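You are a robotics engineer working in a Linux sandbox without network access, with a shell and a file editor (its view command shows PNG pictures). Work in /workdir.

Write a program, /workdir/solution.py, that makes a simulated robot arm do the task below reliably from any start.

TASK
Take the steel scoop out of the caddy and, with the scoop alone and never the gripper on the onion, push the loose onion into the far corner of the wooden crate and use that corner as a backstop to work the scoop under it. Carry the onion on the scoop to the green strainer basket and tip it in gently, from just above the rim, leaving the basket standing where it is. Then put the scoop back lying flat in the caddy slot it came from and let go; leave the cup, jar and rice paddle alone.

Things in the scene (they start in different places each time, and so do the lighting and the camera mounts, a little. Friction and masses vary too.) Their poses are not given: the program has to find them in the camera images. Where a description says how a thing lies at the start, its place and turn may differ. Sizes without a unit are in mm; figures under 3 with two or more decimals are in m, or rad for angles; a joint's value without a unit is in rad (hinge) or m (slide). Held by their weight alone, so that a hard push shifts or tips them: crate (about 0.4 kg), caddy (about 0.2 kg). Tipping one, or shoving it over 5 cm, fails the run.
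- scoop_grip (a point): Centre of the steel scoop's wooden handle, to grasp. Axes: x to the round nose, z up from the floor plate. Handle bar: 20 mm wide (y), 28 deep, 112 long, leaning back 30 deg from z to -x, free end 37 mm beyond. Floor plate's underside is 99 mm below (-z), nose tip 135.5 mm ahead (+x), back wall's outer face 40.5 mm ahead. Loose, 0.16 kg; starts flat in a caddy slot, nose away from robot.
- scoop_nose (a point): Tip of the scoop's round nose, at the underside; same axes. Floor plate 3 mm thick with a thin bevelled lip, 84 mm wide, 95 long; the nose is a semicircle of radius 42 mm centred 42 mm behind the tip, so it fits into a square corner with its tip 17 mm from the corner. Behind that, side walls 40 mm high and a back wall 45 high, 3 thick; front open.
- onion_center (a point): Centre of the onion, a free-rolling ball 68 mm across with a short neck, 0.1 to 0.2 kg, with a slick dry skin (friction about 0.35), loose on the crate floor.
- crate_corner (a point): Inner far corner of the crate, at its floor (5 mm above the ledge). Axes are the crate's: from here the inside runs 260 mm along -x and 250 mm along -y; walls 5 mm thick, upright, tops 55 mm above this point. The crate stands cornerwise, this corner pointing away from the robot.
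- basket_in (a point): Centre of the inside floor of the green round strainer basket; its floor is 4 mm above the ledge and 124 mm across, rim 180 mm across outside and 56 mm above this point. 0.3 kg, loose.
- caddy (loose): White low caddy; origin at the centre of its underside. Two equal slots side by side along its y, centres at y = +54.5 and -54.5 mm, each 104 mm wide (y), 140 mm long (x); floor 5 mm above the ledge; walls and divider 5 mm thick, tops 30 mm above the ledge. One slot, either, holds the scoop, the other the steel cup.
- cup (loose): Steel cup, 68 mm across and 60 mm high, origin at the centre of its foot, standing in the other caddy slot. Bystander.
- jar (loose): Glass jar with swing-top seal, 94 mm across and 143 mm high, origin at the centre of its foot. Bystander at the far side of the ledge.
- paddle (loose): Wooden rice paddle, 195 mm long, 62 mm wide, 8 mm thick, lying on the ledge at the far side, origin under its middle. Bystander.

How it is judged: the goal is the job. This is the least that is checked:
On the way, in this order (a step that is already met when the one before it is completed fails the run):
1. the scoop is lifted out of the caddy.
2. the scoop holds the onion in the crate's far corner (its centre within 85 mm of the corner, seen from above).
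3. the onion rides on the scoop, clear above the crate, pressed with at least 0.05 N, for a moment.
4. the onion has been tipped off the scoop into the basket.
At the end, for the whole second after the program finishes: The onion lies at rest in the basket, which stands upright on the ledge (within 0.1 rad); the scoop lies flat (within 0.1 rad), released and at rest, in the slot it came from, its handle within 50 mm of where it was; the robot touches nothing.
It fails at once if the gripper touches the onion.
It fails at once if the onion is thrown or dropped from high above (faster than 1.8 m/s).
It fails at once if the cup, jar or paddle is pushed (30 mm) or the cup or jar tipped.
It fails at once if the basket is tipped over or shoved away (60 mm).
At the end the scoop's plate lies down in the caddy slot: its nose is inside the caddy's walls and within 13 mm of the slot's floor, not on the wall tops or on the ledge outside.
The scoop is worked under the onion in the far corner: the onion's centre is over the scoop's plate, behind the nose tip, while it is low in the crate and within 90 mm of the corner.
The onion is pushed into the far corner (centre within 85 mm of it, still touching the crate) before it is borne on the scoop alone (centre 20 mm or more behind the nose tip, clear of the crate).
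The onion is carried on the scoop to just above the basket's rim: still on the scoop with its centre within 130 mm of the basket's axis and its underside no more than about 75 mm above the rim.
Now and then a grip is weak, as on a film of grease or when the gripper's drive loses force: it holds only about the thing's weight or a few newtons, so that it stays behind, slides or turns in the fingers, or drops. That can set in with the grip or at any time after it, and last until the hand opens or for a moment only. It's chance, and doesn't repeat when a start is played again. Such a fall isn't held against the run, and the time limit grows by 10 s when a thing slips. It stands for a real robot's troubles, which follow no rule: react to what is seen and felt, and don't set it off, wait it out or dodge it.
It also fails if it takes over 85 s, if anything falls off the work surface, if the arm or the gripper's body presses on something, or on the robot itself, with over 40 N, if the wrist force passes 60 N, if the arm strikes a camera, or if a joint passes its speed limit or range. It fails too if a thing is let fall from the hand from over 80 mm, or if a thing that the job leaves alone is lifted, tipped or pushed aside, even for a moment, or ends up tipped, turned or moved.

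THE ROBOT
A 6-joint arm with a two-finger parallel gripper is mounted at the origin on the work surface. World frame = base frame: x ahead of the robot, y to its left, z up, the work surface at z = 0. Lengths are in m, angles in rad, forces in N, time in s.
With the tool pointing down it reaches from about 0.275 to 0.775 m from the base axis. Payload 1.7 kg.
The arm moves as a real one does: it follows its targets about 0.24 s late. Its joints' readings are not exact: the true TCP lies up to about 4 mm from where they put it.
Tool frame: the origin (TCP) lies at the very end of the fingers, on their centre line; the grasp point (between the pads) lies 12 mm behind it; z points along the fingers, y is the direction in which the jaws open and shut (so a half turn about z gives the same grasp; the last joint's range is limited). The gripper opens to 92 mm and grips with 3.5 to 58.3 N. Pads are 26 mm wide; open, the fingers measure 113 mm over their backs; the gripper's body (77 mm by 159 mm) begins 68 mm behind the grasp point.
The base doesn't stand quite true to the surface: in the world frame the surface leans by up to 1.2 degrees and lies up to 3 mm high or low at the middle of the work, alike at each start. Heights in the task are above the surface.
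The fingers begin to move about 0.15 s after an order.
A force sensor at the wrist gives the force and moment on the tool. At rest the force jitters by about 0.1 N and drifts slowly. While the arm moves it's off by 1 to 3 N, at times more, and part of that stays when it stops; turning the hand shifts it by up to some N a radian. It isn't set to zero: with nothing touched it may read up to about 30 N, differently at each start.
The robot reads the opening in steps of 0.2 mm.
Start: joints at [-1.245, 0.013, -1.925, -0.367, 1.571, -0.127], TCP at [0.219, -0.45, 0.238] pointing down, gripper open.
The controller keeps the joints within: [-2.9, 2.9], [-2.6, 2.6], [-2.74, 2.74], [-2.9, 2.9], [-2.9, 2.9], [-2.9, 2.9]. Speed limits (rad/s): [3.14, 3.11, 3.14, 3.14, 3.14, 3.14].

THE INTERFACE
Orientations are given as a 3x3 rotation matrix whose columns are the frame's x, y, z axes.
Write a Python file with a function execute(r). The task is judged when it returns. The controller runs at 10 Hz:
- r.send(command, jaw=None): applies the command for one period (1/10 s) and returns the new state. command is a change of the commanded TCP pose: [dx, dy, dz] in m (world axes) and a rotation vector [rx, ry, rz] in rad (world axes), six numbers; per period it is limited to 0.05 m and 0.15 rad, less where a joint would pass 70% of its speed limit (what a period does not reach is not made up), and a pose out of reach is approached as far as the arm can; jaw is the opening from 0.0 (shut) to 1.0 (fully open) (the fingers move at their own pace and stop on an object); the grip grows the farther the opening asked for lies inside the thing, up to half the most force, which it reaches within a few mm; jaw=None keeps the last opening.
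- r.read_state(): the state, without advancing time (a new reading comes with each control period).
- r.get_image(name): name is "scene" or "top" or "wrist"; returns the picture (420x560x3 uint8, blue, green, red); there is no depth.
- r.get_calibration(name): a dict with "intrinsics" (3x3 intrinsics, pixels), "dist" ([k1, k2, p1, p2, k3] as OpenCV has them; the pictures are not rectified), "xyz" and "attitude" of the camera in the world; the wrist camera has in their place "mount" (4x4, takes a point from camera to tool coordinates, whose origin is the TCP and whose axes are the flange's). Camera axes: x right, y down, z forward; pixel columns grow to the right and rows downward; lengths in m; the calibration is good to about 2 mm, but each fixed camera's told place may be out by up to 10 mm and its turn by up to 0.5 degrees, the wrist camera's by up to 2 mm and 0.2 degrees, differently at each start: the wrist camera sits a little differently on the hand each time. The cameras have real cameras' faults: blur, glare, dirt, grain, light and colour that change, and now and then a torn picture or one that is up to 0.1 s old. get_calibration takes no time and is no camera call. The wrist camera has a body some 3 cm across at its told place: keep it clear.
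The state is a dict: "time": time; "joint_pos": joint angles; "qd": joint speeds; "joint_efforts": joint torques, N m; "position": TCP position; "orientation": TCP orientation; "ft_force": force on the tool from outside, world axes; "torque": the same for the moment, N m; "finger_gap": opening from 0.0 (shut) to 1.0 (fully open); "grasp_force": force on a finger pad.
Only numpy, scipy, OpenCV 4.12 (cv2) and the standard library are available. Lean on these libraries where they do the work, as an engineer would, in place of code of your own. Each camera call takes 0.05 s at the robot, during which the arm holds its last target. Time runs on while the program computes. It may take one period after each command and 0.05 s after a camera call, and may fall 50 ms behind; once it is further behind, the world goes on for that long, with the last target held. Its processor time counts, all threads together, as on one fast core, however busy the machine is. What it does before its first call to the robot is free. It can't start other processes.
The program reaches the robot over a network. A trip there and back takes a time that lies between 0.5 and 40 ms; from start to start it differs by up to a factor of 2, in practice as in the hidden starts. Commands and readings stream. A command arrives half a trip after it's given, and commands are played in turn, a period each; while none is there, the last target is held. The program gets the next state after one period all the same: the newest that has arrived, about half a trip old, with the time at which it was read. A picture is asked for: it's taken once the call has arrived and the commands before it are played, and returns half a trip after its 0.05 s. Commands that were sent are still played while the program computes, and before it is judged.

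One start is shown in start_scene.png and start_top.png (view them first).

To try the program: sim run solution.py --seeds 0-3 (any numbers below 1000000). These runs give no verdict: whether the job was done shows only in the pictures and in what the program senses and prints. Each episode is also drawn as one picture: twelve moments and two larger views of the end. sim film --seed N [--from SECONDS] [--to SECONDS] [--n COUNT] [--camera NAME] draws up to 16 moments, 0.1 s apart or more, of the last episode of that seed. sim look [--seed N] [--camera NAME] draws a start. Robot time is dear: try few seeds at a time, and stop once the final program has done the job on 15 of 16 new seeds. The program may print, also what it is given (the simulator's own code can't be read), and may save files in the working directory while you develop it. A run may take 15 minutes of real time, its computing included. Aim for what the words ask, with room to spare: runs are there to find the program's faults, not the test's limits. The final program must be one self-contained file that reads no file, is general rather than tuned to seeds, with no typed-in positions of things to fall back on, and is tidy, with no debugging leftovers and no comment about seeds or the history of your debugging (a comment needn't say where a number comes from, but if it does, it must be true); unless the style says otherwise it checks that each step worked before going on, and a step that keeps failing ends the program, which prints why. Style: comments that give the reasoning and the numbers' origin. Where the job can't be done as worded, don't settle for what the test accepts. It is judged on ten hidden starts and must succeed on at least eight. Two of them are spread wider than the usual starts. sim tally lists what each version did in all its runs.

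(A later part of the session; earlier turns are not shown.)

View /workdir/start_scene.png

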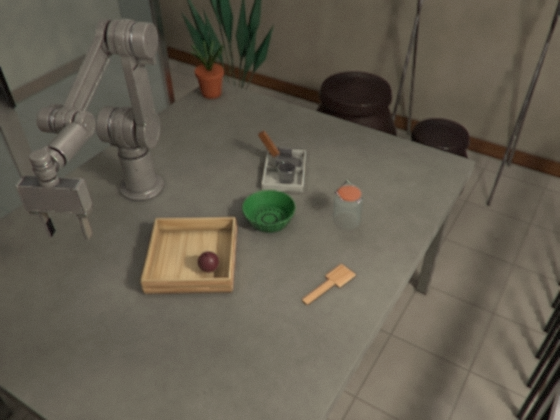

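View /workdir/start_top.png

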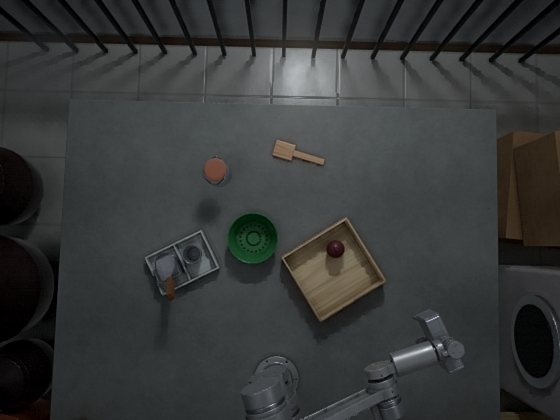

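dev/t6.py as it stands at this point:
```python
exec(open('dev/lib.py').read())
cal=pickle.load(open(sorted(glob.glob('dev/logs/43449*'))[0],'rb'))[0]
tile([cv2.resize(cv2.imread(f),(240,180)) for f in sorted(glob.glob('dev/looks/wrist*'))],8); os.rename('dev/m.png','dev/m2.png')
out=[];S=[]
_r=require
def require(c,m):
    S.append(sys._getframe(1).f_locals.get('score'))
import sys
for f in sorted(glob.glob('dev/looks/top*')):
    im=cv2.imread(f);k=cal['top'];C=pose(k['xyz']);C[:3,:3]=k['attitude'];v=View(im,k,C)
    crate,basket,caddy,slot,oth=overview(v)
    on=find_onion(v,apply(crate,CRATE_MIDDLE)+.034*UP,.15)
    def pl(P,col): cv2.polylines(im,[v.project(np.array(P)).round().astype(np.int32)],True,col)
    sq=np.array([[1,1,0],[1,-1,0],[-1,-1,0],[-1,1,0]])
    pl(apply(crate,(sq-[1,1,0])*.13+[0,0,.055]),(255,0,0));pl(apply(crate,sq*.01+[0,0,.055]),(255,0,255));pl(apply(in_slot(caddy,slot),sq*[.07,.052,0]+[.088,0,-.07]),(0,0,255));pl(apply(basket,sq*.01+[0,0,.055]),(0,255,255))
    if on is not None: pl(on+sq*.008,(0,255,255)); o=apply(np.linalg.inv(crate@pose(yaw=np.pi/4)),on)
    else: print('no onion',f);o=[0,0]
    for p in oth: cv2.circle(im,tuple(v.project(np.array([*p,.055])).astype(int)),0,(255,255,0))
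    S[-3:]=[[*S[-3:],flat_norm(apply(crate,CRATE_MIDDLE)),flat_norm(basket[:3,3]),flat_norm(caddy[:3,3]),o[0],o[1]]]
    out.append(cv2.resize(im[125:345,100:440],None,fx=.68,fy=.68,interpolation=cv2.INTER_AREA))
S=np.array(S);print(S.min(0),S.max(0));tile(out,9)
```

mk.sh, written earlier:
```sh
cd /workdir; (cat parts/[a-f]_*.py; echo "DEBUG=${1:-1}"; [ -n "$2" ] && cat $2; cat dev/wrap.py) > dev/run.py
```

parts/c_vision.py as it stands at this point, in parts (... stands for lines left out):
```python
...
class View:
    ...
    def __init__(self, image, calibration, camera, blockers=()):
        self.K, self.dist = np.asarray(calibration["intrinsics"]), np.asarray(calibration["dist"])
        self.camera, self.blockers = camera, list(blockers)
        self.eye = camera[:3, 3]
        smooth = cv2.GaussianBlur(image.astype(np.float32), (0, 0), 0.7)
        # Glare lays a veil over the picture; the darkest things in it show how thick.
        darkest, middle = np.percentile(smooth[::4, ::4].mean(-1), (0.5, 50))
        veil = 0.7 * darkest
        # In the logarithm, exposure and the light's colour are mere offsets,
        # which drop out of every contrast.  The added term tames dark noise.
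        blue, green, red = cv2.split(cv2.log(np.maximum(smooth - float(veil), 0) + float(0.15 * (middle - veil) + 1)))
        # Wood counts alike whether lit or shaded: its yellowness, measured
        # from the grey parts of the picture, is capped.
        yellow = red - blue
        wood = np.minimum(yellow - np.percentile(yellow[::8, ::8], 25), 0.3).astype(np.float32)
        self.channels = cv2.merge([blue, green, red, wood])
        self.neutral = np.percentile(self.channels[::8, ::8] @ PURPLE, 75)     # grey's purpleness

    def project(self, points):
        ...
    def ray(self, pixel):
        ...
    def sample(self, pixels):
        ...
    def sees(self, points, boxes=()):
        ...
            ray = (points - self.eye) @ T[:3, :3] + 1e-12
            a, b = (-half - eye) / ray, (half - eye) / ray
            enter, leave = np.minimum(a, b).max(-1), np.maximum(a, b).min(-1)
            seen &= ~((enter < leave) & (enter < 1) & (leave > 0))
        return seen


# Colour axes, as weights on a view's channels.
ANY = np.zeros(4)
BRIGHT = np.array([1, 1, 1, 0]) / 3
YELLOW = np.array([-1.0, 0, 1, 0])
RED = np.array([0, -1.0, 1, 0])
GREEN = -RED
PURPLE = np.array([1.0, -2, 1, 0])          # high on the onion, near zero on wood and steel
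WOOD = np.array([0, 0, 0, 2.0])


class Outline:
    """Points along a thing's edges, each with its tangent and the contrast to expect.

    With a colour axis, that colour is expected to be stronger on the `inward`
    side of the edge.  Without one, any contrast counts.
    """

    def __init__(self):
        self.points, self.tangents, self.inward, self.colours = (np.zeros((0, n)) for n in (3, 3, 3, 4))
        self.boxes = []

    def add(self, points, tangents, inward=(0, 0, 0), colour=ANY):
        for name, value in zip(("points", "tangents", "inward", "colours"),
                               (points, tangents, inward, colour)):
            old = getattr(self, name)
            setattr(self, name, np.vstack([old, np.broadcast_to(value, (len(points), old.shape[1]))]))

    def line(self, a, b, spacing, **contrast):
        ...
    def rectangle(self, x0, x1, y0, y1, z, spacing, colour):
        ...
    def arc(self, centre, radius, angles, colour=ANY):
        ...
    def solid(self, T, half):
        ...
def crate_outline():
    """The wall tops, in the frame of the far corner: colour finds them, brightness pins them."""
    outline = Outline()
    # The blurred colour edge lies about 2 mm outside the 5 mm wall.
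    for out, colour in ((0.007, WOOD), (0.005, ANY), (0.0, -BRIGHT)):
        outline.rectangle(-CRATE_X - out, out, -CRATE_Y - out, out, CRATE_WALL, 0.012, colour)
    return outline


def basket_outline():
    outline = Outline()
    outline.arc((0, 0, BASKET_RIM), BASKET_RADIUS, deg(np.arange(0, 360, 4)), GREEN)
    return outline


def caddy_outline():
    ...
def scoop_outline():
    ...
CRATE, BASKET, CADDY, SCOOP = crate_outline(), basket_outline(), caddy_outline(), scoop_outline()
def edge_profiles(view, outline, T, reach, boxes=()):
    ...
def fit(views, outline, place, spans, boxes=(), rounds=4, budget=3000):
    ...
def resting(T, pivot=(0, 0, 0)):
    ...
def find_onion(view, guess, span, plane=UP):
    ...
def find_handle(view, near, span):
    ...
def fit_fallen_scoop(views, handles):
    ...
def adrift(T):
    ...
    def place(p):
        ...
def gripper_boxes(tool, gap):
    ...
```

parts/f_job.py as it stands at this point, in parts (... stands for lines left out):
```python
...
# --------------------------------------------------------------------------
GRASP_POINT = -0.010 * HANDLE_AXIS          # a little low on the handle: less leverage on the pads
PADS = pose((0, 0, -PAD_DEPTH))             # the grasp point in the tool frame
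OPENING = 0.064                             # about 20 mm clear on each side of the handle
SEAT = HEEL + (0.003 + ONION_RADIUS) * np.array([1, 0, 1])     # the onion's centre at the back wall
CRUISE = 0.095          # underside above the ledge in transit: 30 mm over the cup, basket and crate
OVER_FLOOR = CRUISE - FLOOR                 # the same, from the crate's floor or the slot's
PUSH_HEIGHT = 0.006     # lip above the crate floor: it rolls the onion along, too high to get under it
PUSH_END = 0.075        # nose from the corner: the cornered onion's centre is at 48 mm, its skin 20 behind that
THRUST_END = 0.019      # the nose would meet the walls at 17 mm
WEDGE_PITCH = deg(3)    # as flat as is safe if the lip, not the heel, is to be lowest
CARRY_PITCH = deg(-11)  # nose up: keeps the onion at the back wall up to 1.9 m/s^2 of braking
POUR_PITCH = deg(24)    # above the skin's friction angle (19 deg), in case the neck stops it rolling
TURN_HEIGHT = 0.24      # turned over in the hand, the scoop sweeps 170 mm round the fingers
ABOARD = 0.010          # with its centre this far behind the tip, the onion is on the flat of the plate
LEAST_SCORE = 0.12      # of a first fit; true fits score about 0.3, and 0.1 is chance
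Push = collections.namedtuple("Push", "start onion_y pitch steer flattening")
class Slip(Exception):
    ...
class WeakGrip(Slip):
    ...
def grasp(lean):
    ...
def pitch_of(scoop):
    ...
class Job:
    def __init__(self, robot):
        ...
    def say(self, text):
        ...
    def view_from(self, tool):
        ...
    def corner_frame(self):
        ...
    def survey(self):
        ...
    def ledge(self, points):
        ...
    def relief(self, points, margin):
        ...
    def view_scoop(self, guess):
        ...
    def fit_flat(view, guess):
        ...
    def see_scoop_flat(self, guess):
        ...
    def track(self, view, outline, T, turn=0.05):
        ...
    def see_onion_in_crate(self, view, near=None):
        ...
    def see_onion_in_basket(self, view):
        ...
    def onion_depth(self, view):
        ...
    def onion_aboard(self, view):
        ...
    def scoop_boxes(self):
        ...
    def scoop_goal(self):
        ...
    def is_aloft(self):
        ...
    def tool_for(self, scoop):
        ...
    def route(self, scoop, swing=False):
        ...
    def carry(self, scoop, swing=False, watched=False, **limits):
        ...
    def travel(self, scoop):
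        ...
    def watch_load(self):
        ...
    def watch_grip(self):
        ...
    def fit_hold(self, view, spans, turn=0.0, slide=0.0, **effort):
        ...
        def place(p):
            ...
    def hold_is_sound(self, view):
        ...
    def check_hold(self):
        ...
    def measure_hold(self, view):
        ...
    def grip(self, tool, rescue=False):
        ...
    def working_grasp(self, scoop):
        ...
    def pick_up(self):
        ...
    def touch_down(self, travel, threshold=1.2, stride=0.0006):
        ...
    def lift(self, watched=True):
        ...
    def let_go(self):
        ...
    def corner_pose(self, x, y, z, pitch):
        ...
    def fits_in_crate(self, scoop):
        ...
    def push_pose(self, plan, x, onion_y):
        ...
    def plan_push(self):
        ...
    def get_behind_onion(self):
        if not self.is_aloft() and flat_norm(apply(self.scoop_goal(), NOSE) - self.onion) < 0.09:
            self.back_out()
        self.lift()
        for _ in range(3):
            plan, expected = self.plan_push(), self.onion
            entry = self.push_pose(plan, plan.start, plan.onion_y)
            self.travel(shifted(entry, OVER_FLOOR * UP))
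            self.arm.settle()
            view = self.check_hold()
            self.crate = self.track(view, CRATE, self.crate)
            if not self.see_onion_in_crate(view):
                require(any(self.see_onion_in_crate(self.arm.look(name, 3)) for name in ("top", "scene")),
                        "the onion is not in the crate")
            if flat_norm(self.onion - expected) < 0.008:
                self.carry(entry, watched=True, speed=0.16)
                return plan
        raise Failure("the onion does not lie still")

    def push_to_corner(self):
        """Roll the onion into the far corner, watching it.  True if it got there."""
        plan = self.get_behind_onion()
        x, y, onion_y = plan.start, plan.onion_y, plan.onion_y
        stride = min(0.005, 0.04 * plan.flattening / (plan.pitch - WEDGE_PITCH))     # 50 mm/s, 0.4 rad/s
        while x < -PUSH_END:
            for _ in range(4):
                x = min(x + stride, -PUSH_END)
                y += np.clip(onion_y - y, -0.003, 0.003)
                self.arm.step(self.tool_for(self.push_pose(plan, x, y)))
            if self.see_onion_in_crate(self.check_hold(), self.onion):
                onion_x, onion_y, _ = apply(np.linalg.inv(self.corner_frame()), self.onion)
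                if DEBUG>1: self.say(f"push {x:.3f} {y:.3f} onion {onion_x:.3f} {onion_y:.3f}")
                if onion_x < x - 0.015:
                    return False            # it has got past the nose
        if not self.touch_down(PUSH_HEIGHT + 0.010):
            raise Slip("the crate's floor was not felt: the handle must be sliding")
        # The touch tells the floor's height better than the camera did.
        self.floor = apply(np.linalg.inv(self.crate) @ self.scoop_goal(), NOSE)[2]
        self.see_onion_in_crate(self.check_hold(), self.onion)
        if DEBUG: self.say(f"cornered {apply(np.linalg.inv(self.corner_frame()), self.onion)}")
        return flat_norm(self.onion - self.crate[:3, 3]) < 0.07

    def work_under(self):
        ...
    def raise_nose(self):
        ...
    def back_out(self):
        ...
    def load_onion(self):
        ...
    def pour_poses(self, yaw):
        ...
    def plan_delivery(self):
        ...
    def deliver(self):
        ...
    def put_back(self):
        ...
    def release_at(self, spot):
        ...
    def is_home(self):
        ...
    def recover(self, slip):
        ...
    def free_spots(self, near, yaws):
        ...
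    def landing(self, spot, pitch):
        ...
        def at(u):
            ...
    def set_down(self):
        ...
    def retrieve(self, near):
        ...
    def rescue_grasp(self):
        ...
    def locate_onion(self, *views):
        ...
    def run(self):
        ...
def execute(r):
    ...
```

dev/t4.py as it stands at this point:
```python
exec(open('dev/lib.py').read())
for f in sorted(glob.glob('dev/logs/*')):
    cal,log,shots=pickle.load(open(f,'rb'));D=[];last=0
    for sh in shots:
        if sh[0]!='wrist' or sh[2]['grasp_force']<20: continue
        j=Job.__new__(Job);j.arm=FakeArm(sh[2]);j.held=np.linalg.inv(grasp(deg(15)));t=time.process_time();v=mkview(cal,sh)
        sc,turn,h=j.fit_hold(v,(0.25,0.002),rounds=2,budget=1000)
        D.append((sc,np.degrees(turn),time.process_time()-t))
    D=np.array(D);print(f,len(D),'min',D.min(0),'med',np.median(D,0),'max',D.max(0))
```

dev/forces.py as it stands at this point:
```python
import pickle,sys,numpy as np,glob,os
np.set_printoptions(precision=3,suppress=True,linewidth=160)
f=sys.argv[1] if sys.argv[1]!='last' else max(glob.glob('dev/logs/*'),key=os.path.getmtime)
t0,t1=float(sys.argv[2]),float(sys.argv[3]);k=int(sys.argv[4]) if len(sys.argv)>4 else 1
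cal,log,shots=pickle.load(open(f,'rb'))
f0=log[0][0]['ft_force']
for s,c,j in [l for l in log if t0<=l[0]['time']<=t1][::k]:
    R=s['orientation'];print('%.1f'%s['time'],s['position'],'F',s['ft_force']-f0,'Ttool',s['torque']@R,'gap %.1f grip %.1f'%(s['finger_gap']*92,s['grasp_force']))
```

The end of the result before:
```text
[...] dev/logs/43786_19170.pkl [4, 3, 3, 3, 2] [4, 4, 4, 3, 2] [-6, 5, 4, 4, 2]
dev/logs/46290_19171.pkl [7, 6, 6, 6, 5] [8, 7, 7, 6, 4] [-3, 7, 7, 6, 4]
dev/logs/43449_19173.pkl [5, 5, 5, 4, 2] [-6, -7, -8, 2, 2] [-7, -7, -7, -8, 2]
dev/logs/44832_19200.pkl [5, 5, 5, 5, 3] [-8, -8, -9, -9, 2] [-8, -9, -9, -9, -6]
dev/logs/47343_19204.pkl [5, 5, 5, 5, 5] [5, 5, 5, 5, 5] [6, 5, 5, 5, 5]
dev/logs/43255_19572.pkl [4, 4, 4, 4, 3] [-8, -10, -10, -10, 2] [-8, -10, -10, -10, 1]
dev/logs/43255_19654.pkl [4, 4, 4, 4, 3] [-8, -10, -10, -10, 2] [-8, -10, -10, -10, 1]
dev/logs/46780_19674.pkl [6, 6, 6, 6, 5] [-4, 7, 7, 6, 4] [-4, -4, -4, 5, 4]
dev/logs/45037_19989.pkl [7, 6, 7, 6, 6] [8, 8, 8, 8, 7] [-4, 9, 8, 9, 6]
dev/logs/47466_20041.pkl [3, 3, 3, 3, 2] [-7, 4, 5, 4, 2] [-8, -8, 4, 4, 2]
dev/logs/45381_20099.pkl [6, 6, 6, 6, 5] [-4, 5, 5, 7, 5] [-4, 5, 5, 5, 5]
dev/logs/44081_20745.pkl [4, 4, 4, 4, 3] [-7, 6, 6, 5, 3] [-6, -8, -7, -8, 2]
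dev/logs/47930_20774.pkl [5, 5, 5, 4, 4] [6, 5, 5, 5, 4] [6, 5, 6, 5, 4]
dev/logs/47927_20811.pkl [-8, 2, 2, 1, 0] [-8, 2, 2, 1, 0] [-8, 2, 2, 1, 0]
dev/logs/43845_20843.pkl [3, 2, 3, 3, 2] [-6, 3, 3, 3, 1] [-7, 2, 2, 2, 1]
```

```bash
cd /workdir; python3 - <<'E'
def rep(a,b):
    global s
    assert a in s,a
    s=s.replace(a,b)
p='parts/c_vision.py'; s=open(p).read()
a=s.index("        blue, green, red = cv2.split"); b=s.index("        self.neutral")
s=s[:a]+"        self.channels = cv2.log(np.maximum(smooth - float(veil), 0) + float(0.15 * (middle - veil) + 1))\n"+s[b:]
a=s.index("# Colour axes"); b=s.index("\n\nclass Outline")
s=s[:a]+'''# Colour axes, as weights on a view's log (blue, green, red).
ANY = np.zeros(3)
BRIGHT = np.ones(3) / 3
YELLOW = np.array([-1.0, 0, 1])
RED = np.array([0, -1.0, 1])
GREEN = -RED
PURPLE = np.array([1.0, -2, 1])             # high on the onion, near zero on wood and steel
'''+s[b:]
rep("(np.zeros((0, n)) for n in (3, 3, 3, 4))","np.zeros((4, 0, 3))")
rep('''            old = getattr(self, name)
            setattr(self, name, np.vstack([old, np.broadcast_to(value, (len(points), old.shape[1]))]))''','''            setattr(self, name, np.vstack([getattr(self, name), np.broadcast_to(value, points.shape)]))''')
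a=s.index('''    """The wall tops, in the frame'''); b=s.index("    return outline",a)
s=s[:a]+'''    """Both edges of the wall tops, which catch the light, in the frame of the far corner.

    Brightness is used rather than the wood's colour, which burns out in a bright picture.
    """
    outline = Outline()
    for out, colour in ((0.005, 2 * BRIGHT), (0.0, -2 * BRIGHT)):
        outline.rectangle(-CRATE_X - out, out, -CRATE_Y - out, out, CRATE_WALL, 0.01, colour)
'''+s[b:]
open(p,'w').write(s)
p='parts/f_job.py'; s=open(p).read()
rep("PUSH_HEIGHT + 0.010)","PUSH_HEIGHT + 0.014)")
rep("PUSH_HEIGHT = 0.006 ","PUSH_HEIGHT = 0.007 ")
open(p,'w').write(s)
p='parts/a_head.py'; s=open(p).read()
s='''"""Scoop the onion out of the crate, tip it into the basket, and put the scoop back.

1. The top camera gives rough places; the wrist camera then fits each thing's known outline.
2. The scoop rolls the onion into the crate's far corner, is lowered until it feels the
   floor, and slides under the onion in one brisk stroke.
3. It rocks back, carries the onion nose-up, and tips it out from just above the basket's rim.
4. It is lowered into its slot by feel, released, and looked at.

The hold is watched throughout.  A scoop that has shifted in the fingers is set down and
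gripped afresh; one that has dropped is found again, and stood up if it has fallen over.
"""
'''+s
open(p,'w').write(s)
E
cat > dev/final.sh <<'E'
cd /workdir; cat parts/[a-f]_*.py | grep -v "if DEBUG" > solution.py; python3 -m py_compile solution.py
E
sh dev/final.sh
cat > dev/t8.py <<'E'
exec(open('dev/lib.py').read())
for f in sorted(glob.glob('dev/logs/*'),key=os.path.getmtime)[1:]:
    cal,log,shots=pickle.load(open(f,'rb'))
    def med(i): return (shots[i][0],np.sort([s[1] for s in shots[i:i+3]],0)[1],shots[i+2][2])
    crate=overview(mkview(cal,med(0)))[0]
    F,sc=fit([mkview(cal,med(3))],CRATE,resting(crate,CRATE_MIDDLE),(0.03,0.03,0.015,0.06),budget=15000,rounds=5)
    C=F@pose(yaw=np.pi/4);D=[]
    for sh in shots:
        if sh[0]!='wrist' or sh[2]['grasp_force']<20 or np.abs(sh[2]['qd']).max()>.02: continue
        j=Job.__new__(Job);j.arm=FakeArm(sh[2]);j.held=np.linalg.inv(grasp(deg(15)));n=apply(np.linalg.inv(C)@j.arm.tool()@j.held,NOSE)
        if abs(n[1])>.05 or n[0]<-.25: continue
        pl=resting(F);G,s2=fit([mkview(cal,sh)],CRATE,lambda p:pl(np.insert(p,2,0)),(.025,.025,.05),j.scoop_boxes(),budget=7000)
        d=apply(np.linalg.inv(C),G[:3,3]);D.append('%d:(%d,%d %.2f)'%(n[0]*1e3,d[0]*1e3,d[1]*1e3,s2))
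    print(f[9:],round(sc,2),*D[:7])
E
OMP_NUM_THREADS=1 python3 dev/t8.py; cat solution.py | sed -n '/^# The job/,$p'
```

```text
44226_19111.pkl 0.55 -168:(0,0 0.52) -74:(1,0 0.49) -18:(2,1 0.51) -17:(2,1 0.57)
44929_19169.pkl 0.48 -160:(0,0 0.44) -74:(1,-1 0.46) -18:(5,0 0.53) -18:(5,0 0.58)
43786_19170.pkl 0.52 -170:(0,0 0.49) -75:(0,-1 0.47) -19:(4,0 0.55) -18:(4,0 0.58)
46290_19171.pkl 0.5 -184:(0,0 0.41) -74:(1,-3 0.42) -18:(3,0 0.52) -18:(3,0 0.57)
43449_19173.pkl 0.59 -181:(0,0 0.53) -141:(0,0 0.48) -141:(0,0 0.49) -141:(0,0 0.50) -75:(0,-1 0.52) -19:(4,0 0.55) -19:(4,0 0.56)
44832_19200.pkl 0.56 -186:(0,0 0.58) -74:(1,0 0.54) -19:(3,0 0.56) -19:(3,0 0.57) -18:(3,0 0.57) -18:(3,0 0.57) -18:(3,0 0.57)
47343_19204.pkl 0.48 -152:(1,0 0.43) -91:(1,1 0.33) -91:(1,1 0.33) -91:(1,1 0.33) -74:(1,1 0.35) -18:(5,-1 0.39) -17:(5,-1 0.40)
43255_19572.pkl 0.54
43255_19654.pkl 0.54 -156:(1,0 0.47) -18:(2,0 0.55) -17:(3,2 0.59)
46780_19674.pkl 0.57
45037_19989.pkl 0.6 -153:(0,-1 0.63) -33:(2,0 0.61) -32:(1,0 0.65)
47466_20041.pkl 0.57 -182:(0,0 0.57) -18:(2,0 0.56) -17:(4,2 0.57) -118:(4,2 0.51) -88:(4,1 0.58) -15:(7,3 0.56) -14:(8,6 0.57)
45381_20099.pkl 0.58 -184:(0,0 0.59) -19:(1,0 0.60) -18:(3,2 0.59)
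44081_20745.pkl 0.54 -163:(0,-1 0.53) -74:(0,0 0.55) -19:(2,0 0.57) -18:(2,0 0.62)
47930_20774.pkl 0.57 -152:(0,0 0.53) -19:(5,-1 0.58) -18:(5,0 0.62)
47927_20811.pkl 0.39 -150:(0,0 0.38) -74:(2,-3 0.31) -74:(2,-4 0.32) -74:(2,-3 0.32) -66:(3,1 0.33) -66:(3,-2 0.34) -91:(2,0 0.43)
43845_20843.pkl 0.52 -188:(0,0 0.47) -19:(2,-1 0.50) -18:(4,0 0.54)
# The job.
# --------------------------------------------------------------------------
GRASP_POINT = -0.010 * HANDLE_AXIS          # a little low on the handle: less leverage on the pads
PADS = pose((0, 0, -PAD_DEPTH))             # the grasp point in the tool frame
OPENING = 0.064                             # about 20 mm clear on each side of the handle
SEAT = HEEL + (0.003 + ONION_RADIUS) * np.array([1, 0, 1])     # the onion's centre at the back wall
CRUISE = 0.095          # underside above the ledge in transit: 30 mm over the cup, basket and crate
OVER_FLOOR = CRUISE - FLOOR                 # the same, from the crate's floor or the slot's
PUSH_HEIGHT = 0.007     # lip above the crate floor: it rolls the onion along, too high to get under it
PUSH_END = 0.075        # nose from the corner: the cornered onion's centre is at 48 mm, its skin 20 behind that
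THRUST_END = 0.019      # the nose would meet the walls at 17 mm
WEDGE_PITCH = deg(3)    # as flat as is safe if the lip, not the heel, is to be lowest
CARRY_PITCH = deg(-11)  # nose up: keeps the onion at the back wall up to 1.9 m/s^2 of braking
POUR_PITCH = deg(24)    # above the skin's friction angle (19 deg), in case the neck stops it rolling
TURN_HEIGHT = 0.24      # turned over in the hand, the scoop sweeps 170 mm round the fingers
ABOARD = 0.010          # with its centre this far behind the tip, the onion is on the flat of the plate
LEAST_SCORE = 0.12      # of a first fit; true fits score about 0.3, and 0.1 is chance

Push = collections.namedtuple("Push", "start onion_y pitch steer flattening")


class Slip(Exception):
    """The scoop has moved in the fingers."""


class WeakGrip(Slip):
    """The fingers report little force, or nothing between them."""


def grasp(lean):
    """The tool in the scoop's frame, jaws across the handle's width."""
    return tool_frame(GRASP_POINT, 0, lean) @ np.linalg.inv(PADS)


def pitch_of(scoop):
    return np.arctan2(-scoop[2, 0], scoop[2, 2])


class Job:
    def __init__(self, robot):
        self.arm = Arm(robot)
        self.held = None                    # the scoop in the tool frame, while it is gripped
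        self.rescuing = False               # that grip is only for standing a fallen scoop up
        self.disturbed = False              # a slip may have shifted the caddy or the basket
        self.loaded = False                 # the onion is on the scoop
        self.delivered = False              # the onion is in the basket

    def say(self, text):
        print(f"{self.arm.state['time']:5.1f} s  {text}")

    # ---- Finding things ---------------------------------------------------

    def view_from(self, tool):
        self.arm.go(tool)
        self.arm.settle()
        return self.arm.look(frames=3)

    def corner_frame(self):
        """At the far corner's floor, x along the diagonal and out of the crate."""
        return self.crate @ pose(yaw=np.pi / 4)

    def survey(self):
        """Rough places from above; then each from the wrist, which shares the arm's errors."""
        arm = self.arm
        try:
            found = overview(arm.look("top", 3))
        except Failure:
            arm.wait(5)                     # glare and flicker pass
            found = overview(arm.look("top", 7))
        self.crate, basket, caddy, self.slot, self.bystanders = found

        view = self.view_from(arm.viewpoint(apply(self.crate, CRATE_MIDDLE) + CRATE_WALL * UP,
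                                            bearing(self.corner_frame()[:3, 0]), 0.43))
        self.crate, score = fit([view], CRATE, resting(self.crate, CRATE_MIDDLE),
                                (0.03, 0.03, 0.015, 0.06), budget=15000, rounds=5)
        require(score > LEAST_SCORE, "the wrist camera does not find the crate")
        self.crate_start = self.crate
        require(self.see_onion_in_crate(view), "no onion in the crate")

        view = self.view_from(arm.viewpoint(basket[:3, 3] + BASKET_RIM * UP, bearing(basket[:3, 3]), 0.36))
        basket, score = fit([view], BASKET, resting(basket), (0.03, 0.03, 0.025))
        require(score > LEAST_SCORE, "the wrist camera does not find the basket")

        view = self.view_scoop(in_slot(caddy, self.slot))
        self.caddy, score = fit([view], CADDY, resting(caddy), (0.03, 0.03, 0.015, 0.06), budget=30000, rounds=5)
        require(score > LEAST_SCORE, "the wrist camera does not find the caddy")
        self.home = in_slot(self.caddy, self.slot)
        self.scoop, score = self.fit_flat(view, self.home)
        require(score > LEAST_SCORE, "no scoop in the caddy")
        # Later sightings are judged against this one, as contrast differs from day to day.
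        self.fair_score = 0.65 * score

        # The basket's soft colour edge tells its height badly: take that from the ledge.
        self.basket = basket[:3, 3] * (1, 1, 0) + (self.ledge(basket[:3, 3]) + 0.004) * UP
        # The more the hand leans, the better the camera sees past the nose, but the further the
        # wrist swings back towards the base when the nose is raised in a near corner.
        self.lean = next((lean for lean in deg([15, 10, 5]) if reachable(*(
            self.corner_pose(-THRUST_END - 0.01, 0, z, CARRY_PITCH) @ grasp(lean)
            for z in (0.02, 0.06, 0.11)))), 0.0)
        self.say("found the crate, onion, basket and scoop")

    def ledge(self, points):
        """The ledge's height, interpolated between where the crate and the caddy stand."""
        a, b = apply(self.crate_start, CRATE_MIDDLE) - FLOOR * UP, self.caddy[:3, 3]
        return a[2] + (b[2] - a[2]) * ((points - a)[..., :2] @ (b - a)[:2]) / flat_norm(b - a) ** 2

    def relief(self, points, margin):
        """How high above the ledge the things stand at these places, each widened by `margin`."""
        height = np.zeros(len(points))
        wall = (np.abs(apply(np.linalg.inv(self.crate), points) - CRATE_MIDDLE) + CRATE_MIDDLE)[:, :2].max(1)
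        height[wall < 0] = FLOOR
        height[abs(wall - 0.0025) < 0.0025 + margin] = FLOOR + CRATE_WALL
        x, y, _ = apply(np.linalg.inv(self.caddy), points).T
        height[(abs(x) < 0.075 + margin) & (abs(y) < 0.112 + margin)] = CADDY_WALL
        height[(abs(x) < 0.07 + margin) & (abs(y + self.slot * SLOT_OFFSET) < 0.045 + margin)] = 0.065   # cup
        height[flat_norm((points - self.basket).T) < BASKET_RADIUS + margin] = 0.004 + BASKET_RIM
        if not self.loaded:                 # 55 mm takes in the neck
            height[flat_norm((points - self.onion).T) < 0.055 + margin] = 0.1
        if len(self.bystanders):            # known only from the top camera, hence the wide berth
            height[cdist(points[:, :2], self.bystanders).min(1) < 0.04 + margin] = 0.15
        return height

    def view_scoop(self, guess):
        """Look from just above the handle's end, along the way the fingers will come."""
        tools = [guess @ tool_frame(0.085 * HANDLE_AXIS + (0.01, 0, 0.005), 0, lean)
                 for lean in deg([25, 15, 5, -5, -15])]
        tool = next((T for T in tools if self.arm.way_to(T)), None)
        require(tool is not None, "the scoop is out of reach")
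        return self.view_from(tool)

    @staticmethod
    def fit_flat(view, guess):
        return fit([view], SCOOP, resting(guess, (0.07, 0, 0)), (0.025, 0.015, 0.001, 0.15), budget=7000, rounds=5)

    def see_scoop_flat(self, guess):
        """Go and look for the scoop standing flat near `guess`, and note where."""
        self.scoop, score = self.fit_flat(self.view_scoop(guess), guess)
        return score > self.fair_score

    def track(self, view, outline, T, turn=0.05):
        """The pose of a thing that may have slid a little from T."""
        place = resting(T)
        moved, score = fit([view], outline, lambda p: place(np.insert(p, 2, 0)), (0.025, 0.025, turn),
                           self.scoop_boxes(), budget=7000)
        return moved if score > self.fair_score else T

    def see_onion_in_crate(self, view, near=None):
        """Look for the onion on the crate's floor, near a place or anywhere, and note where."""
        centre, span = (apply(self.crate, CRATE_MIDDLE), 0.15) if near is None else (near, 0.05)
        onion = find_onion(view, centre * (1, 1, 0) + (self.crate[2, 3] + ONION_RADIUS) * UP, span)
        if onion is None or np.abs(apply(np.linalg.inv(self.crate), onion) - CRATE_MIDDLE).max() > CRATE_X / 2:
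            return False
        self.onion = onion
        return True

    def see_onion_in_basket(self, view):
        view.blockers += self.scoop_boxes()
        onion = find_onion(view, self.basket + ONION_RADIUS * UP, 0.06)
        if onion is not None and flat_norm(onion - self.basket) < 0.065:
            self.onion, self.delivered = onion, True
        return self.delivered

    def onion_depth(self, view):
        """How far the onion's centre is behind the nose tip; -inf if it is not seen there."""
        scoop = self.arm.tool() @ self.held
        onion = find_onion(view, apply(scoop, SEAT + (0.035, 0, 0)), 0.045, scoop[:3, 2])
        if onion is None:
            return -np.inf
        x, y, _ = apply(np.linalg.inv(scoop), onion)
        return NOSE[0] - x if abs(y) < 0.03 else -np.inf

    def onion_aboard(self, view):
        # From high up, an onion on the floor that peeps past the nose could pass for one on the lip.
        return self.onion_depth(view) > (0.03 if self.is_aloft() else ABOARD)

    # ---- Holding the scoop ------------------------------------------------

    def scoop_boxes(self):
        return [] if self.held is None else [(self.arm.tool() @ self.held @ T, half) for T, half in SCOOP.boxes]

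    def scoop_goal(self):
        return self.arm.goal @ self.held

    def is_aloft(self):
        scoop = self.scoop_goal()
        return apply(scoop, RIM)[:, 2].min() - self.ledge(scoop[:3, 3]) > 0.035

    def tool_for(self, scoop):
        return scoop @ np.linalg.inv(self.held)

    def route(self, scoop, swing=False):
        return path(self.arm.goal, self.tool_for(scoop), apply(self.held, NOSE), swing)

    def carry(self, scoop, swing=False, watched=False, **limits):
        """Move the held scoop to a pose; if `watched`, look at the hold twice a second.

        A picture makes the motion stutter, so none is taken with the onion aboard.
        """
        for i, tool in enumerate(self.arm.waypoints(self.route(scoop, swing), **limits), 1):
            self.arm.step(tool)
            if watched and i % 4 == 0:
                self.check_hold()

    def travel(self, scoop):
        """Carry the empty scoop across the ledge."""
        way = self.arm.way_to(self.tool_for(scoop), apply(self.held, NOSE))
        require(way, "the scoop cannot be carried there")
        for tool in way:
            self.carry(tool @ self.held, swing=True, watched=True)

    def watch_load(self):
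        """Run every period with the scoop in hand: its handle is at least 20 mm thick."""
        if self.arm.gap() < 0.014:
            raise WeakGrip("the scoop has dropped")
        if np.linalg.norm(self.arm.state["ft_force"] - self.free_force) > 30:      # half the wrist's limit
            self.arm.halt()
            raise Failure("the scoop ran into something")

    def watch_grip(self):
        """The same, while the grip is also expected to be sound, which reads 29 N."""
        self.watch_load()
        if self.arm.state["grasp_force"] < 12:
            raise WeakGrip("the grip is weak")

    def fit_hold(self, view, spans, turn=0.0, slide=0.0, **effort):
        """Score, turn in the fingers (nose down) and tool-frame pose of the held scoop.

        Between flat pads it can only turn about the jaw axis and slide in
        their plane; the sideways freedom takes up the camera mount's error.
        """
        tool = self.arm.tool()

        def place(p):
            p = np.pad(p, (0, 4 - len(p)))
            shift = pose((p[2], p[1], p[3] + slide), pitch=-p[0] - turn)
            return tool @ PADS @ shift @ np.linalg.inv(PADS) @ self.held
        scoop, score = fit([view], SCOOP, place, spans, **effort)
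        held = np.linalg.inv(tool) @ scoop
        return score, -rotvec(held[:3, :3] @ self.held[:3, :3].T)[1], held

    def hold_is_sound(self, view):
        """Whether the scoop is where it was gripped.

        Only the turn is fitted: it scatters by about a degree, and a slide along the handle shows as one too.
        """
        score, turn, _ = self.fit_hold(view, (0.25, 0.002), rounds=2, budget=1000)
        if abs(turn) < deg(3) and score > self.fair_score:
            return True
        if score < self.fair_score:         # glare, or else it has turned beyond that search
            score = max(score, self.measure_hold(view)[0] / 1.1)
        # With the nose hidden by the onion a wrong edge can tie; a real turn wins by a quarter or more.
        return self.fit_hold(view, (0.025, 0.002), rounds=2, budget=200)[0] > score / 1.12

    def check_hold(self):
        """Look at the scoop in the hand; raise Slip if it has moved.  Returns the view."""
        view = self.arm.look()
        if not self.hold_is_sound(view):
            view = self.arm.look(frames=3)  # the picture may have been torn
            if not self.hold_is_sound(view):
                raise Slip("the scoop has moved in the fingers")
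        return view

    def measure_hold(self, view):
        """Score and tool-frame pose of the scoop, wherever in the fingers it has gone."""
        spans = (0.1, 0.002, 0.005, 0.008)
        trials = [(self.fit_hold(view, spans, turn, slide, rounds=1, budget=700)[0], turn, slide)
< truncated lines 284-477 >
..._corner() and self.work_under()) and self.raise_nose():
                self.say("the onion is on the scoop")
                return
            self.say("the onion is not on the scoop; trying again")
        raise Failure("the onion would not go on the scoop")

    def pour_poses(self, yaw):
        """Over the basket: arriving, level just above the rim, and tipped.

        The nose stops short of the middle, leaving the onion room to drop in
        ahead of it; tipped, the plate still clears the rim by about 8 mm.
        """
        nose = self.basket + BASKET_RIM * UP - 0.010 * heading(yaw)
        arrive = CRUISE - 0.004 - BASKET_RIM + (NOSE - HEEL)[0] * np.sin(-CARRY_PITCH)
        return [scoop_frame(nose + z * UP, yaw, pitch)
                for z, pitch in ((arrive, CARRY_PITCH), (0.014, deg(-2)), (-0.022, POUR_PITCH))]

    def plan_delivery(self):
        """Scoop poses from above the crate to tipped in the basket.

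        A near basket can only be reached from the side, and then it may take
        turning the scoop first, out at the crate's far corner.
        """
        nose = apply(self.scoop_goal(), NOSE)
        for turn_first, turn in itertools.product((False, True), deg(np.arange(0, 111, 10))):
            arrive, level, tipped = self.pour_poses(bearing(self.basket) + turn)
            way = [scoop_frame(nose, bearing(nose) + turn, CARRY_PITCH)] * turn_first + [arrive]
            tools = [self.arm.goal, *map(self.tool_for, way)]
            if (all(passable(path(a, b, apply(self.held, NOSE), True)) for a, b in zip(tools, tools[1:]))
                    and reachable(self.tool_for(level), self.tool_for(tipped))):
                return [*way, level, tipped]
        raise Failure("the basket is out of reach")

    def deliver(self):
        scoop = self.scoop_goal()
        rise = max(self.ledge(scoop[:3, 3]) + CRUISE - apply(scoop, HEEL)[2], 0)
        # Rising, the nose draws away from the crate's walls.
        self.carry(shifted(scoop, rise * (UP - 0.08 * heading(bearing(scoop[:3, 0])))), speed=0.15)
        self.loaded = self.onion_aboard(self.check_hold())
        if not self.loaded:
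            return
        *way, level, tipped = self.plan_delivery()
        for scoop in way:
            self.carry(scoop, swing=True, speed=0.3, acceleration=0.6)
        if self.disturbed:
            self.arm.settle()
            seen = self.track(self.check_hold(), BASKET, pose(self.basket), turn=1e-3)[:3, 3]
            level, tipped = (shifted(scoop, seen - self.basket) for scoop in (level, tipped))
            self.basket = seen
        self.check_hold()
        self.carry(level, speed=0.1)
        self.carry(tipped, speed=0.1, acceleration=0.25)
        for _ in range(5):
            self.arm.wait(4)
            view = self.check_hold()
            if self.onion_depth(view) < ABOARD and self.see_onion_in_basket(view):
                break
        self.loaded = False
        if not self.delivered:
            self.lift()
            self.locate_onion(self.check_hold())
        require(self.delivered, "the onion is not seen in the basket")
        self.say("the onion is in the basket")

    # ---- Putting the scoop back -------------------------------------------

    def put_back(self):
        self.lift()
        self.travel(shifted(self.home, OVER_FLOOR * UP))
        if self.disturbed:
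            self.arm.settle()
            self.caddy = self.track(self.check_hold(), CADDY, self.caddy, turn=0.12)
            self.home = in_slot(self.caddy, self.slot)
            self.carry(shifted(self.home, OVER_FLOOR * UP))
        self.carry(shifted(self.home, 0.008 * UP), watched=True, speed=0.16)
        self.check_hold()
        self.touch_down(0.018)              # felt or not, it is on the floor by then
        self.release_at(self.home)

    def release_at(self, spot):
        """Let go of the scoop standing at `spot`, and see how it really lies."""
        self.let_go()
        if not self.see_scoop_flat(spot):
            self.retrieve(spot[:3, 3])

    def is_home(self):
        """Whether the scoop, last seen flat, has its plate within the slot's 140 by 104 mm."""
        x, y, _ = apply(np.linalg.inv(self.caddy) @ self.scoop, RIM).T
        return self.held is None and abs(x).max() < 0.072 and abs(y - self.slot * SLOT_OFFSET).max() < 0.054

    # ---- After a slip -----------------------------------------------------

    def recover(self, slip):
        """End with the scoop standing flat and seen, or still held well enough to go on."""
        arm = self.arm
        arm.watch, self.disturbed = None, True
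        last_seen = apply(arm.tool() @ self.held, (0.03, 0, -0.04))
        arm.halt()
        arm.settle()
        view = arm.look(frames=3)
        firm = arm.state["grasp_force"] > 20 and not self.rescuing
        score, held = self.measure_hold(view) if arm.gap() > 0.014 else (0.0, None)
        if arm.gap() < 0.014 or score < self.fair_score and arm.state["grasp_force"] < 0.5:
            self.held, self.loaded = None, False
            arm.wait(4, gap=OPENING)
            self.retrieve(last_seen)
            return
        if isinstance(slip, WeakGrip) and firm and self.hold_is_sound(view):       # it has passed, and no harm done
            arm.watch = self.watch_grip
            return
        if score > self.fair_score:
            self.held = held
        self.loaded = not self.delivered and self.onion_aboard(view)
        # The onion cannot be put down outside the crate, so there the new hold must do.
        if self.loaded and firm and self.is_aloft():
            arm.watch = self.watch_grip
            return
        if not self.loaded:
            self.locate_onion(view)         # to keep the fingers away from it
        arm.watch = self.watch_load
        self.set_down()

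    def free_spots(self, near, yaws):
        """Flat scoop poses with 20 mm of level floor all round, nearest first."""
        ticks = 0.025 * np.arange(-12, 13)
        for offset in sorted(itertools.product(ticks, ticks), key=flat_norm):
            for yaw in yaws:
                spot = pose(near * (1, 1, 0) + (*offset, 0), yaw)
                # The handle is included, so that the fingers will have room too.
                relief = self.relief(apply(spot, [*RIM, SEAT, (0, 0, 0)]), 0.02)
                if np.ptp(relief[:-1]) == 0 and relief[0] <= FLOOR and relief[-1] < 0.07 and spot[0, 3] > 0.15:
                    yield shifted(spot, (self.ledge(spot[:3, 3]) + relief[0] - NOSE[2]) * UP)

    def landing(self, spot, pitch):
        """Tool poses that lay the scoop, pitched as it hangs, flat at `spot`, pivoting on its lowest edge.

        The hand keeps its attitude and the scoop turns in the fingers, which
        takes no more than about 6 N even if the grip is firm again.
        """
        edge = pose(NOSE if pitch > 0 else HEEL)
        pads = apply(np.linalg.inv(self.held), PADS[:3, 3])
        first = self.tool_for(spot @ edge @ pose(pitch=pitch) @ np.linalg.inv(edge))

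        def at(u):
            scoop = spot @ edge @ pose(pitch=(1 - u) * pitch) @ np.linalg.inv(edge)
            return shifted(first, apply(scoop, pads) - apply(first, PADS[:3, 3]))
        return at

    def set_down(self):
        """Stand the held scoop on the nearest free floor and let go; a fallen one is turned upright first."""
        arm, scoop, upright = self.arm, self.scoop_goal(), self.rescuing
        yaw, pitch = bearing(np.cross(scoop[:3, 1], UP)), 0.0 if upright else pitch_of(scoop)
        below = scoop_frame(apply(scoop, NOSE) * (1, 1, 0), yaw, 0)
        # Just over the crate's floor or the slot's, it goes down where it is.
        low = not upright and not self.is_aloft()
        inward = unit((apply(self.crate, CRATE_MIDDLE) - apply(below, SEAT)) * (1, 1, 0))
        in_crate = (shifted(below, self.crate[2, 3] * UP + d * inward) for d in np.arange(0, 0.03, 0.005))
        in_crate = next(filter(self.fits_in_crate, in_crate), None)
        if low and in_crate is not None:
            spots = [in_crate]
        elif not upright and flat_norm(below[:3, 3] - self.home[:3, 3]) < (0.06 if low else 0.12):
            spots = [self.home]
        else:
            low = False
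            yaws = bearing(scoop[:3, 3]) + deg([0, -30, 30, -60, 60, -90, 90]) if upright else [yaw]
            spots = (spot for spot in self.free_spots(below[:3, 3], yaws) if self.working_grasp(spot) is not None)
            if upright:
                arm.move(raised(arm.goal, TURN_HEIGHT), speed=0.25)
        if not low:
            self.lift(watched=False)
        for spot in spots:
            landing = self.landing(spot, pitch)
            above = raised(shifted(landing(0), CRUISE * UP), upright * TURN_HEIGHT)
            away = landing(1) @ pose((0, 0, -0.09))
            if low or passable(landing) and reachable(away, raised(away, 0.17)) and arm.way_to(above):
                break
        else:
            raise Failure("there is nowhere to set the scoop down")
        if not low:
            arm.go(above, speed=0.3, acceleration=0.7)
        # Briskly to 12 mm short of flat; the rest by feel, as the hold is known only roughly.
        stop = landing(1)[2, 3] + 0.012
        if landing(0)[2, 3] > stop:
            arm.move(landing(0), speed=0.12)
            for tool in arm.waypoints(landing, speed=0.06):
                if tool[2, 3] > stop:
                    arm.step(tool)
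        arm.move(shifted(landing(1), 0.012 * UP), speed=0.12)
        self.touch_down(0.022, threshold=3 if upright else 6, stride=0.001)
        self.release_at(spot)

    def retrieve(self, near):
        """Find the dropped scoop; if it is not standing flat where it can be used, stand it up."""
        arm = self.arm
        arm.move(raised(arm.goal, 0.19))
        target = near * (1, 1, 0) + 0.05 * UP
        first = self.view_from(arm.viewpoint(target, bearing(target), 0.42))
        rays = find_handle(first, target, 0.2)
        target = first.eye + rays[0] * (target - first.eye)[2] / rays[0][2]
        # The second view is swung about the handle's own line, which shows its slope best.
        line = unit(np.cross(np.cross(rays[1], rays[2]), UP))
        overhead, tools = arm.viewpoint(target, bearing(target), 0.40), []
        for swing in deg([28, -28, 18, -18]):
            turn = pose(target)
            turn[:3, :3] = rot(swing * line)
            tools.append(turn @ pose(-target) @ overhead)
        tool = next((T for T in tools if arm.way_to(T)), None)
        require(tool is not None, "the dropped scoop cannot be viewed")
        second = self.view_from(tool)
        self.scoop, score = fit_fallen_scoop([first, second], [rays, find_handle(second, target, 0.09)])
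        require(score > self.fair_score, "the dropped scoop is not recognised")
        self.locate_onion(first, second)
        if self.scoop[2, 2] > np.cos(0.08) and self.working_grasp(self.scoop) is not None:
            guess = pose(self.scoop[:3, 3], bearing(self.scoop[:3, 0]))
            if self.see_scoop_flat(guess):
                return
        self.say("the scoop has fallen over; standing it up")
        above, tool = self.rescue_grasp()
        arm.go(above)
        self.grip(tool, rescue=True)
        self.set_down()

    def rescue_grasp(self):
        """Tool poses above the fallen scoop and on its handle, with the hand clear of everything."""
        hand = np.array([(x, side * y, z) for x in (-0.013, 0.013) for side in (1, -1)
                         for y in (OPENING / 2, OPENING / 2 + 0.011) for z in (0, -0.03)]
                        + [(x, y, -0.08) for x in (-0.039, 0.039) for y in (-0.08, 0, 0.08)]
                        + [(0.085, 0, -0.15)])                              # fingers, body, camera
        hand = np.vstack([hand - (0, 0, back) for back in (0, 0.03, 0.065)])    # on its way in
        options = []
        # `spin` picks the pair of faces, `lean` is measured from the handle's own line, `flip`
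        # puts the camera on the other side, and a `shallow` grip keeps the fingertips off the floor.
        for spin, lean, flip, slide, shallow in itertools.product(
                deg([0, 90, 180, 270]), deg(np.arange(0, 101, 10)), (0, np.pi), (0, -0.02, 0.02), (0, 0.006)):
            relative = (pose(pitch=-HANDLE_LEAN) @ pose((0, 0, slide), spin) @ tool_frame((0, 0, 0), 0, -lean)
                        @ pose((0, 0, PAD_DEPTH - shallow), flip))
            tool = self.scoop @ relative
            # The fingers should point well downwards, both now and when the scoop is upright.
            steep = min(-tool[2, 2], -relative[2, 2])
            points = apply(tool, hand)
            if steep > 0.45 and (points[:, 2] > self.ledge(points) + self.relief(points, 0.003) + 0.002).all():
                options.append((steep - 0.1 * bool(flip) - 2 * abs(slide) - 10 * shallow, tool))
        for _, tool in sorted(options, key=lambda option: -option[0]):
            ready = tool @ pose((0, 0, -0.065))
            above = raised(ready, 0.17)
            if reachable(tool, ready, raised(tool, 0.13), raised(tool, TURN_HEIGHT)) and self.arm.way_to(above):
                return above, tool
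        raise Failure("the fallen scoop cannot be gripped")

    def locate_onion(self, *views):
        """After a slip the onion may be anywhere: in the basket, in the crate, or lost."""
        for view in itertools.chain(views, (self.arm.look(name, 3) for name in ("top", "scene"))):
            if self.see_onion_in_basket(view) or self.see_onion_in_crate(view):
                return True
        return False

    def run(self):
        """Do whatever is still to be done; after a slip, take stock and go on from there."""
        self.survey()
        slip = None
        for _ in range(6):
            try:
                if slip and self.held is not None:
                    self.recover(slip)
                if self.held is None and not (self.delivered and self.is_home()):
                    self.pick_up()
                if slip and not self.delivered:
                    view = self.check_hold()
                    self.loaded = self.onion_aboard(view)
                    require(self.loaded or self.locate_onion(view), "the onion has fallen outside the crate")
                slip = None
                if not self.delivered:
                    self.load_onion()
                    self.deliver()
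                if self.delivered and self.held is not None:
                    self.put_back()
                if self.delivered and self.is_home():
                    self.say("the scoop is back in its slot")
                    return
            except Slip as trouble:
                self.say(trouble)
                slip = trouble
        raise Failure("too many slips and retries")


def execute(r):
    job = Job(r)
    try:
        job.run()
    except Failure as reason:
        job.say(f"stopping: {reason}")
```

```bash
cd /workdir; python3 - <<'E'
p='parts/f_job.py'; s=open(p).read()
a='''                        "the onion is not in the crate")
            if flat_norm'''
assert a in s
s=s.replace(a,'''                        "the onion is not in the crate")
                if flat_norm(self.onion - expected) < 0.025:       # within those cameras' error
                    self.onion = expected
            if flat_norm''')
s=s.replace('''        self.say("found the crate''','''        if DEBUG: self.say(f"lean {np.degrees(self.lean):.0f} crate r {flat_norm(apply(self.crate,CRATE_MIDDLE)):.3f} basket r {flat_norm(self.basket):.3f}")
        self.say("found the crate''')
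open(p,'w').write(s)
E
cat >> dev/t6.py <<'E'
for c,n in ((3,'crate'),(4,'basket'),(5,'caddy'),(6,'ox'),(7,'oy')):
    o=S[:,c].argsort();print(n,[(int(100+i),round(float(S[i,c]),3)) for i in [*o[:4],*o[-2:]]])
E
OMP_NUM_THREADS=1 python3 dev/t6.py
```

```text
[ 0.1342  0.0975  0.0428  0.3873  0.4479  0.4859 -0.1585 -0.0243] [ 0.211   0.1491  0.0563  0.6027  0.7184  0.6885 -0.0918  0.0316]
crate [(157, 0.387), (167, 0.411), (130, 0.412), (186, 0.432), (115, 0.582), (163, 0.603)]
basket [(148, 0.448), (179, 0.476), (172, 0.478), (158, 0.478), (128, 0.718), (140, 0.718)]
caddy [(133, 0.486), (110, 0.495), (159, 0.499), (123, 0.503), (188, 0.668), (171, 0.688)]
ox [(115, -0.158), (144, -0.156), (108, -0.156), (169, -0.151), (158, -0.094), (145, -0.092)]
oy [(139, -0.024), (154, -0.022), (177, -0.021), (165, -0.018), (164, 0.031), (131, 0.032)]
```

```bash
cd /workdir; sh dev/mk.sh 1; for s in 157 148 163 115 131; do sim run dev/run.py --seeds $s; done
```

```text
seed 157: ran (39.86 s, 1.19 s of it while the program computed)
  peaks (forces smoothed over 0.04 s; joint_speed as a share of its limit): {'wrist_N': 6.82, 'joint_speed': 0.39}
  printed:
      7.7 s  first scoop 0.341 [0.013  0.0003 0.0007] z crate 0.0029 caddy -0.0083
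      7.7 s  lean 10 crate r 0.411 basket r 0.611
      7.7 s  found the crate, onion, basket and scoop
     11.7 s  holding the scoop
     16.3 s  track [-0.0001 -0.0012  0.    ] 0.499
     22.4 s  touch -0.0080 4.07
     22.4 s  cornered [-0.0496  0.002   0.034 ]
     23.4 s  track [0.0018 0.     0.    ] 0.476
     23.4 s  onion depth 0.0287 0.0011
     24.9 s  onion depth 0.0497 0.0016
     24.9 s  the onion is on the scoop
     25.9 s  onion depth 0.0528 -0.0002
     30.2 s  onion depth -0.0253 0.0006
     30.2 s  in basket [0.0259 0.0048 0.034 ]
     30.2 s  the onion is in the basket
     35.8 s  touch -0.0066 5.35
     38.5 s  scoop [0.4775 0.2301 0.0972] 0.352
     38.5 s  the scoop is back in its slot
    log /workdir/dev/logs/44992_21064.pkl
seed 157 drawn, picture: /workdir/pics/film_24_157.png
1 run
seed 148: ran (42.33 s, 1.19 s of it while the program computed)
  peaks (forces smoothed over 0.04 s; joint_speed as a share of its limit): {'wrist_N': 4.85, 'joint_speed': 0.38}
  printed:
      8.2 s  first scoop 0.310 [ 0.0161 -0.0044 -0.0005] z crate 0.0043 caddy -0.0065
      8.2 s  lean 15 crate r 0.480 basket r 0.462
      8.2 s  found the crate, onion, basket and scoop
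     12.0 s  holding the scoop
     17.9 s  track [ 0.     -0.0007  0.    ] 0.465
     23.5 s  touch -0.0061 4.02
     23.5 s  cornered [-0.0492 -0.0009  0.034 ]
     24.5 s  track [ 0.0012 -0.0001  0.    ] 0.510
     24.5 s  onion depth 0.0293 0.0006
     25.8 s  onion depth 0.0521 -0.0011
     25.8 s  the onion is on the scoop
     26.8 s  onion depth 0.0535 -0.0014
     31.5 s  onion depth -0.0241 0.0013
     31.5 s  in basket [0.0072 0.0244 0.034 ]
     31.5 s  the onion is in the basket
     38.5 s  touch -0.0079 3.91
     41.0 s  scoop [0.3658 0.403  0.0963] 0.309
     41.0 s  the scoop is back in its slot
    log /workdir/dev/logs/45580_21094.pkl
seed 148 drawn, picture: /workdir/pics/film_25_148.png
1 run
seed 163: ran (41.64 s, 1.21 s of it while the program computed)
  peaks (forces smoothed over 0.04 s; joint_speed as a share of its limit): {'wrist_N': 4.04, 'joint_speed': 0.38}
  printed:
      7.9 s  first scoop 0.301 [ 0.0077  0.001  -0.0006] z crate 0.0025 caddy -0.0092
      7.9 s  lean 15 crate r 0.583 basket r 0.641
      7.9 s  found the crate, onion, basket and scoop
     11.7 s  holding the scoop
     17.1 s  track [ 0.0001 -0.0007  0.    ] 0.480
     23.4 s  touch -0.0085 3.85
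     23.5 s  cornered [-0.047  -0.0022  0.034 ]
     24.5 s  track [0.0018 0.0001 0.    ] 0.511
     24.5 s  onion depth 0.0274 0.0002
     25.8 s  onion depth 0.0503 -0.0005
     25.8 s  the onion is on the scoop
     26.9 s  onion depth 0.0504 -0.0001
     31.5 s  onion depth -0.0218 0.0051
     31.5 s  in basket [0.0236 0.01   0.034 ]
     31.5 s  the onion is in the basket
     37.8 s  touch -0.0082 2.27
     40.2 s  scoop [0.4916 0.2848 0.0955] 0.320
     40.2 s  the scoop is back in its slot
    log /workdir/dev/logs/47472_21125.pkl
seed 163 drawn, picture: /workdir/pics/film_26_163.png
1 run
seed 115: ran (43.95 s, 1.2 s of it while the program computed)
  peaks (forces smoothed over 0.04 s; joint_speed as a share of its limit): {'wrist_N': 6.37, 'joint_speed': 0.35}
  printed:
      8.2 s  first scoop 0.344 [ 0.0096 -0.0043 -0.0009] z crate 0.0030 caddy -0.0071
      8.2 s  lean 15 crate r 0.560 basket r 0.509
      8.2 s  found the crate, onion, basket and scoop
     12.1 s  holding the scoop
     18.1 s  track [-0.0005 -0.0006  0.    ] 0.514
     24.6 s  touch -0.0067 3.19
     24.6 s  cornered [-0.0504 -0.0053  0.034 ]
     25.7 s  track [ 0.0015 -0.0002  0.    ] 0.539
     25.7 s  onion depth 0.0293 0.0004
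     26.9 s  onion depth 0.0528 -0.0006
     26.9 s  the onion is on the scoop
     28.0 s  onion depth 0.0533 -0.0009
     32.6 s  onion depth -0.0222 0.0052
     32.6 s  in basket [0.0137 0.0208 0.034 ]
     32.6 s  the onion is in the basket
     40.1 s  touch -0.0084 7.71
     42.6 s  scoop [0.3413 0.4281 0.0956] 0.343
     42.6 s  the scoop is back in its slot
    log /workdir/dev/logs/43357_21155.pkl
seed 115 drawn, picture: /workdir/pics/film_27_115.png
1 run
seed 131: ran (42.26 s, 1.23 s of it while the program computed)
  peaks (forces smoothed over 0.04 s; joint_speed as a share of its limit): {'wrist_N': 4.14, 'joint_speed': 0.42}
  printed:
      7.9 s  first scoop 0.329 [ 0.0128  0.0013 -0.0004] z crate 0.0033 caddy -0.0072
      7.9 s  lean 15 crate r 0.494 basket r 0.555
      7.9 s  found the crate, onion, basket and scoop
     11.9 s  holding the scoop
     17.4 s  track [-0.0004 -0.0013  0.    ] 0.501
     23.2 s  touch -0.0059 3.78
     23.2 s  cornered [-0.0509  0.0087  0.034 ]
     24.3 s  track [0.0017 0.0003 0.    ] 0.516
     24.3 s  onion depth 0.0298 0.0006
     25.7 s  onion depth 0.0521 0.0001
     25.7 s  the onion is on the scoop
     26.7 s  onion depth 0.0502 0.0003
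     31.0 s  onion depth -0.0201 0.0160
     31.0 s  in basket [0.0101 0.0262 0.034 ]
     31.0 s  the onion is in the basket
     38.4 s  touch -0.0080 3.19
     40.9 s  scoop [0.396  0.4004 0.0966] 0.342
     40.9 s  the scoop is back in its slot
    log /workdir/dev/logs/44043_21186.pkl
seed 131 drawn, picture: /workdir/pics/film_28_131.png
1 run
```

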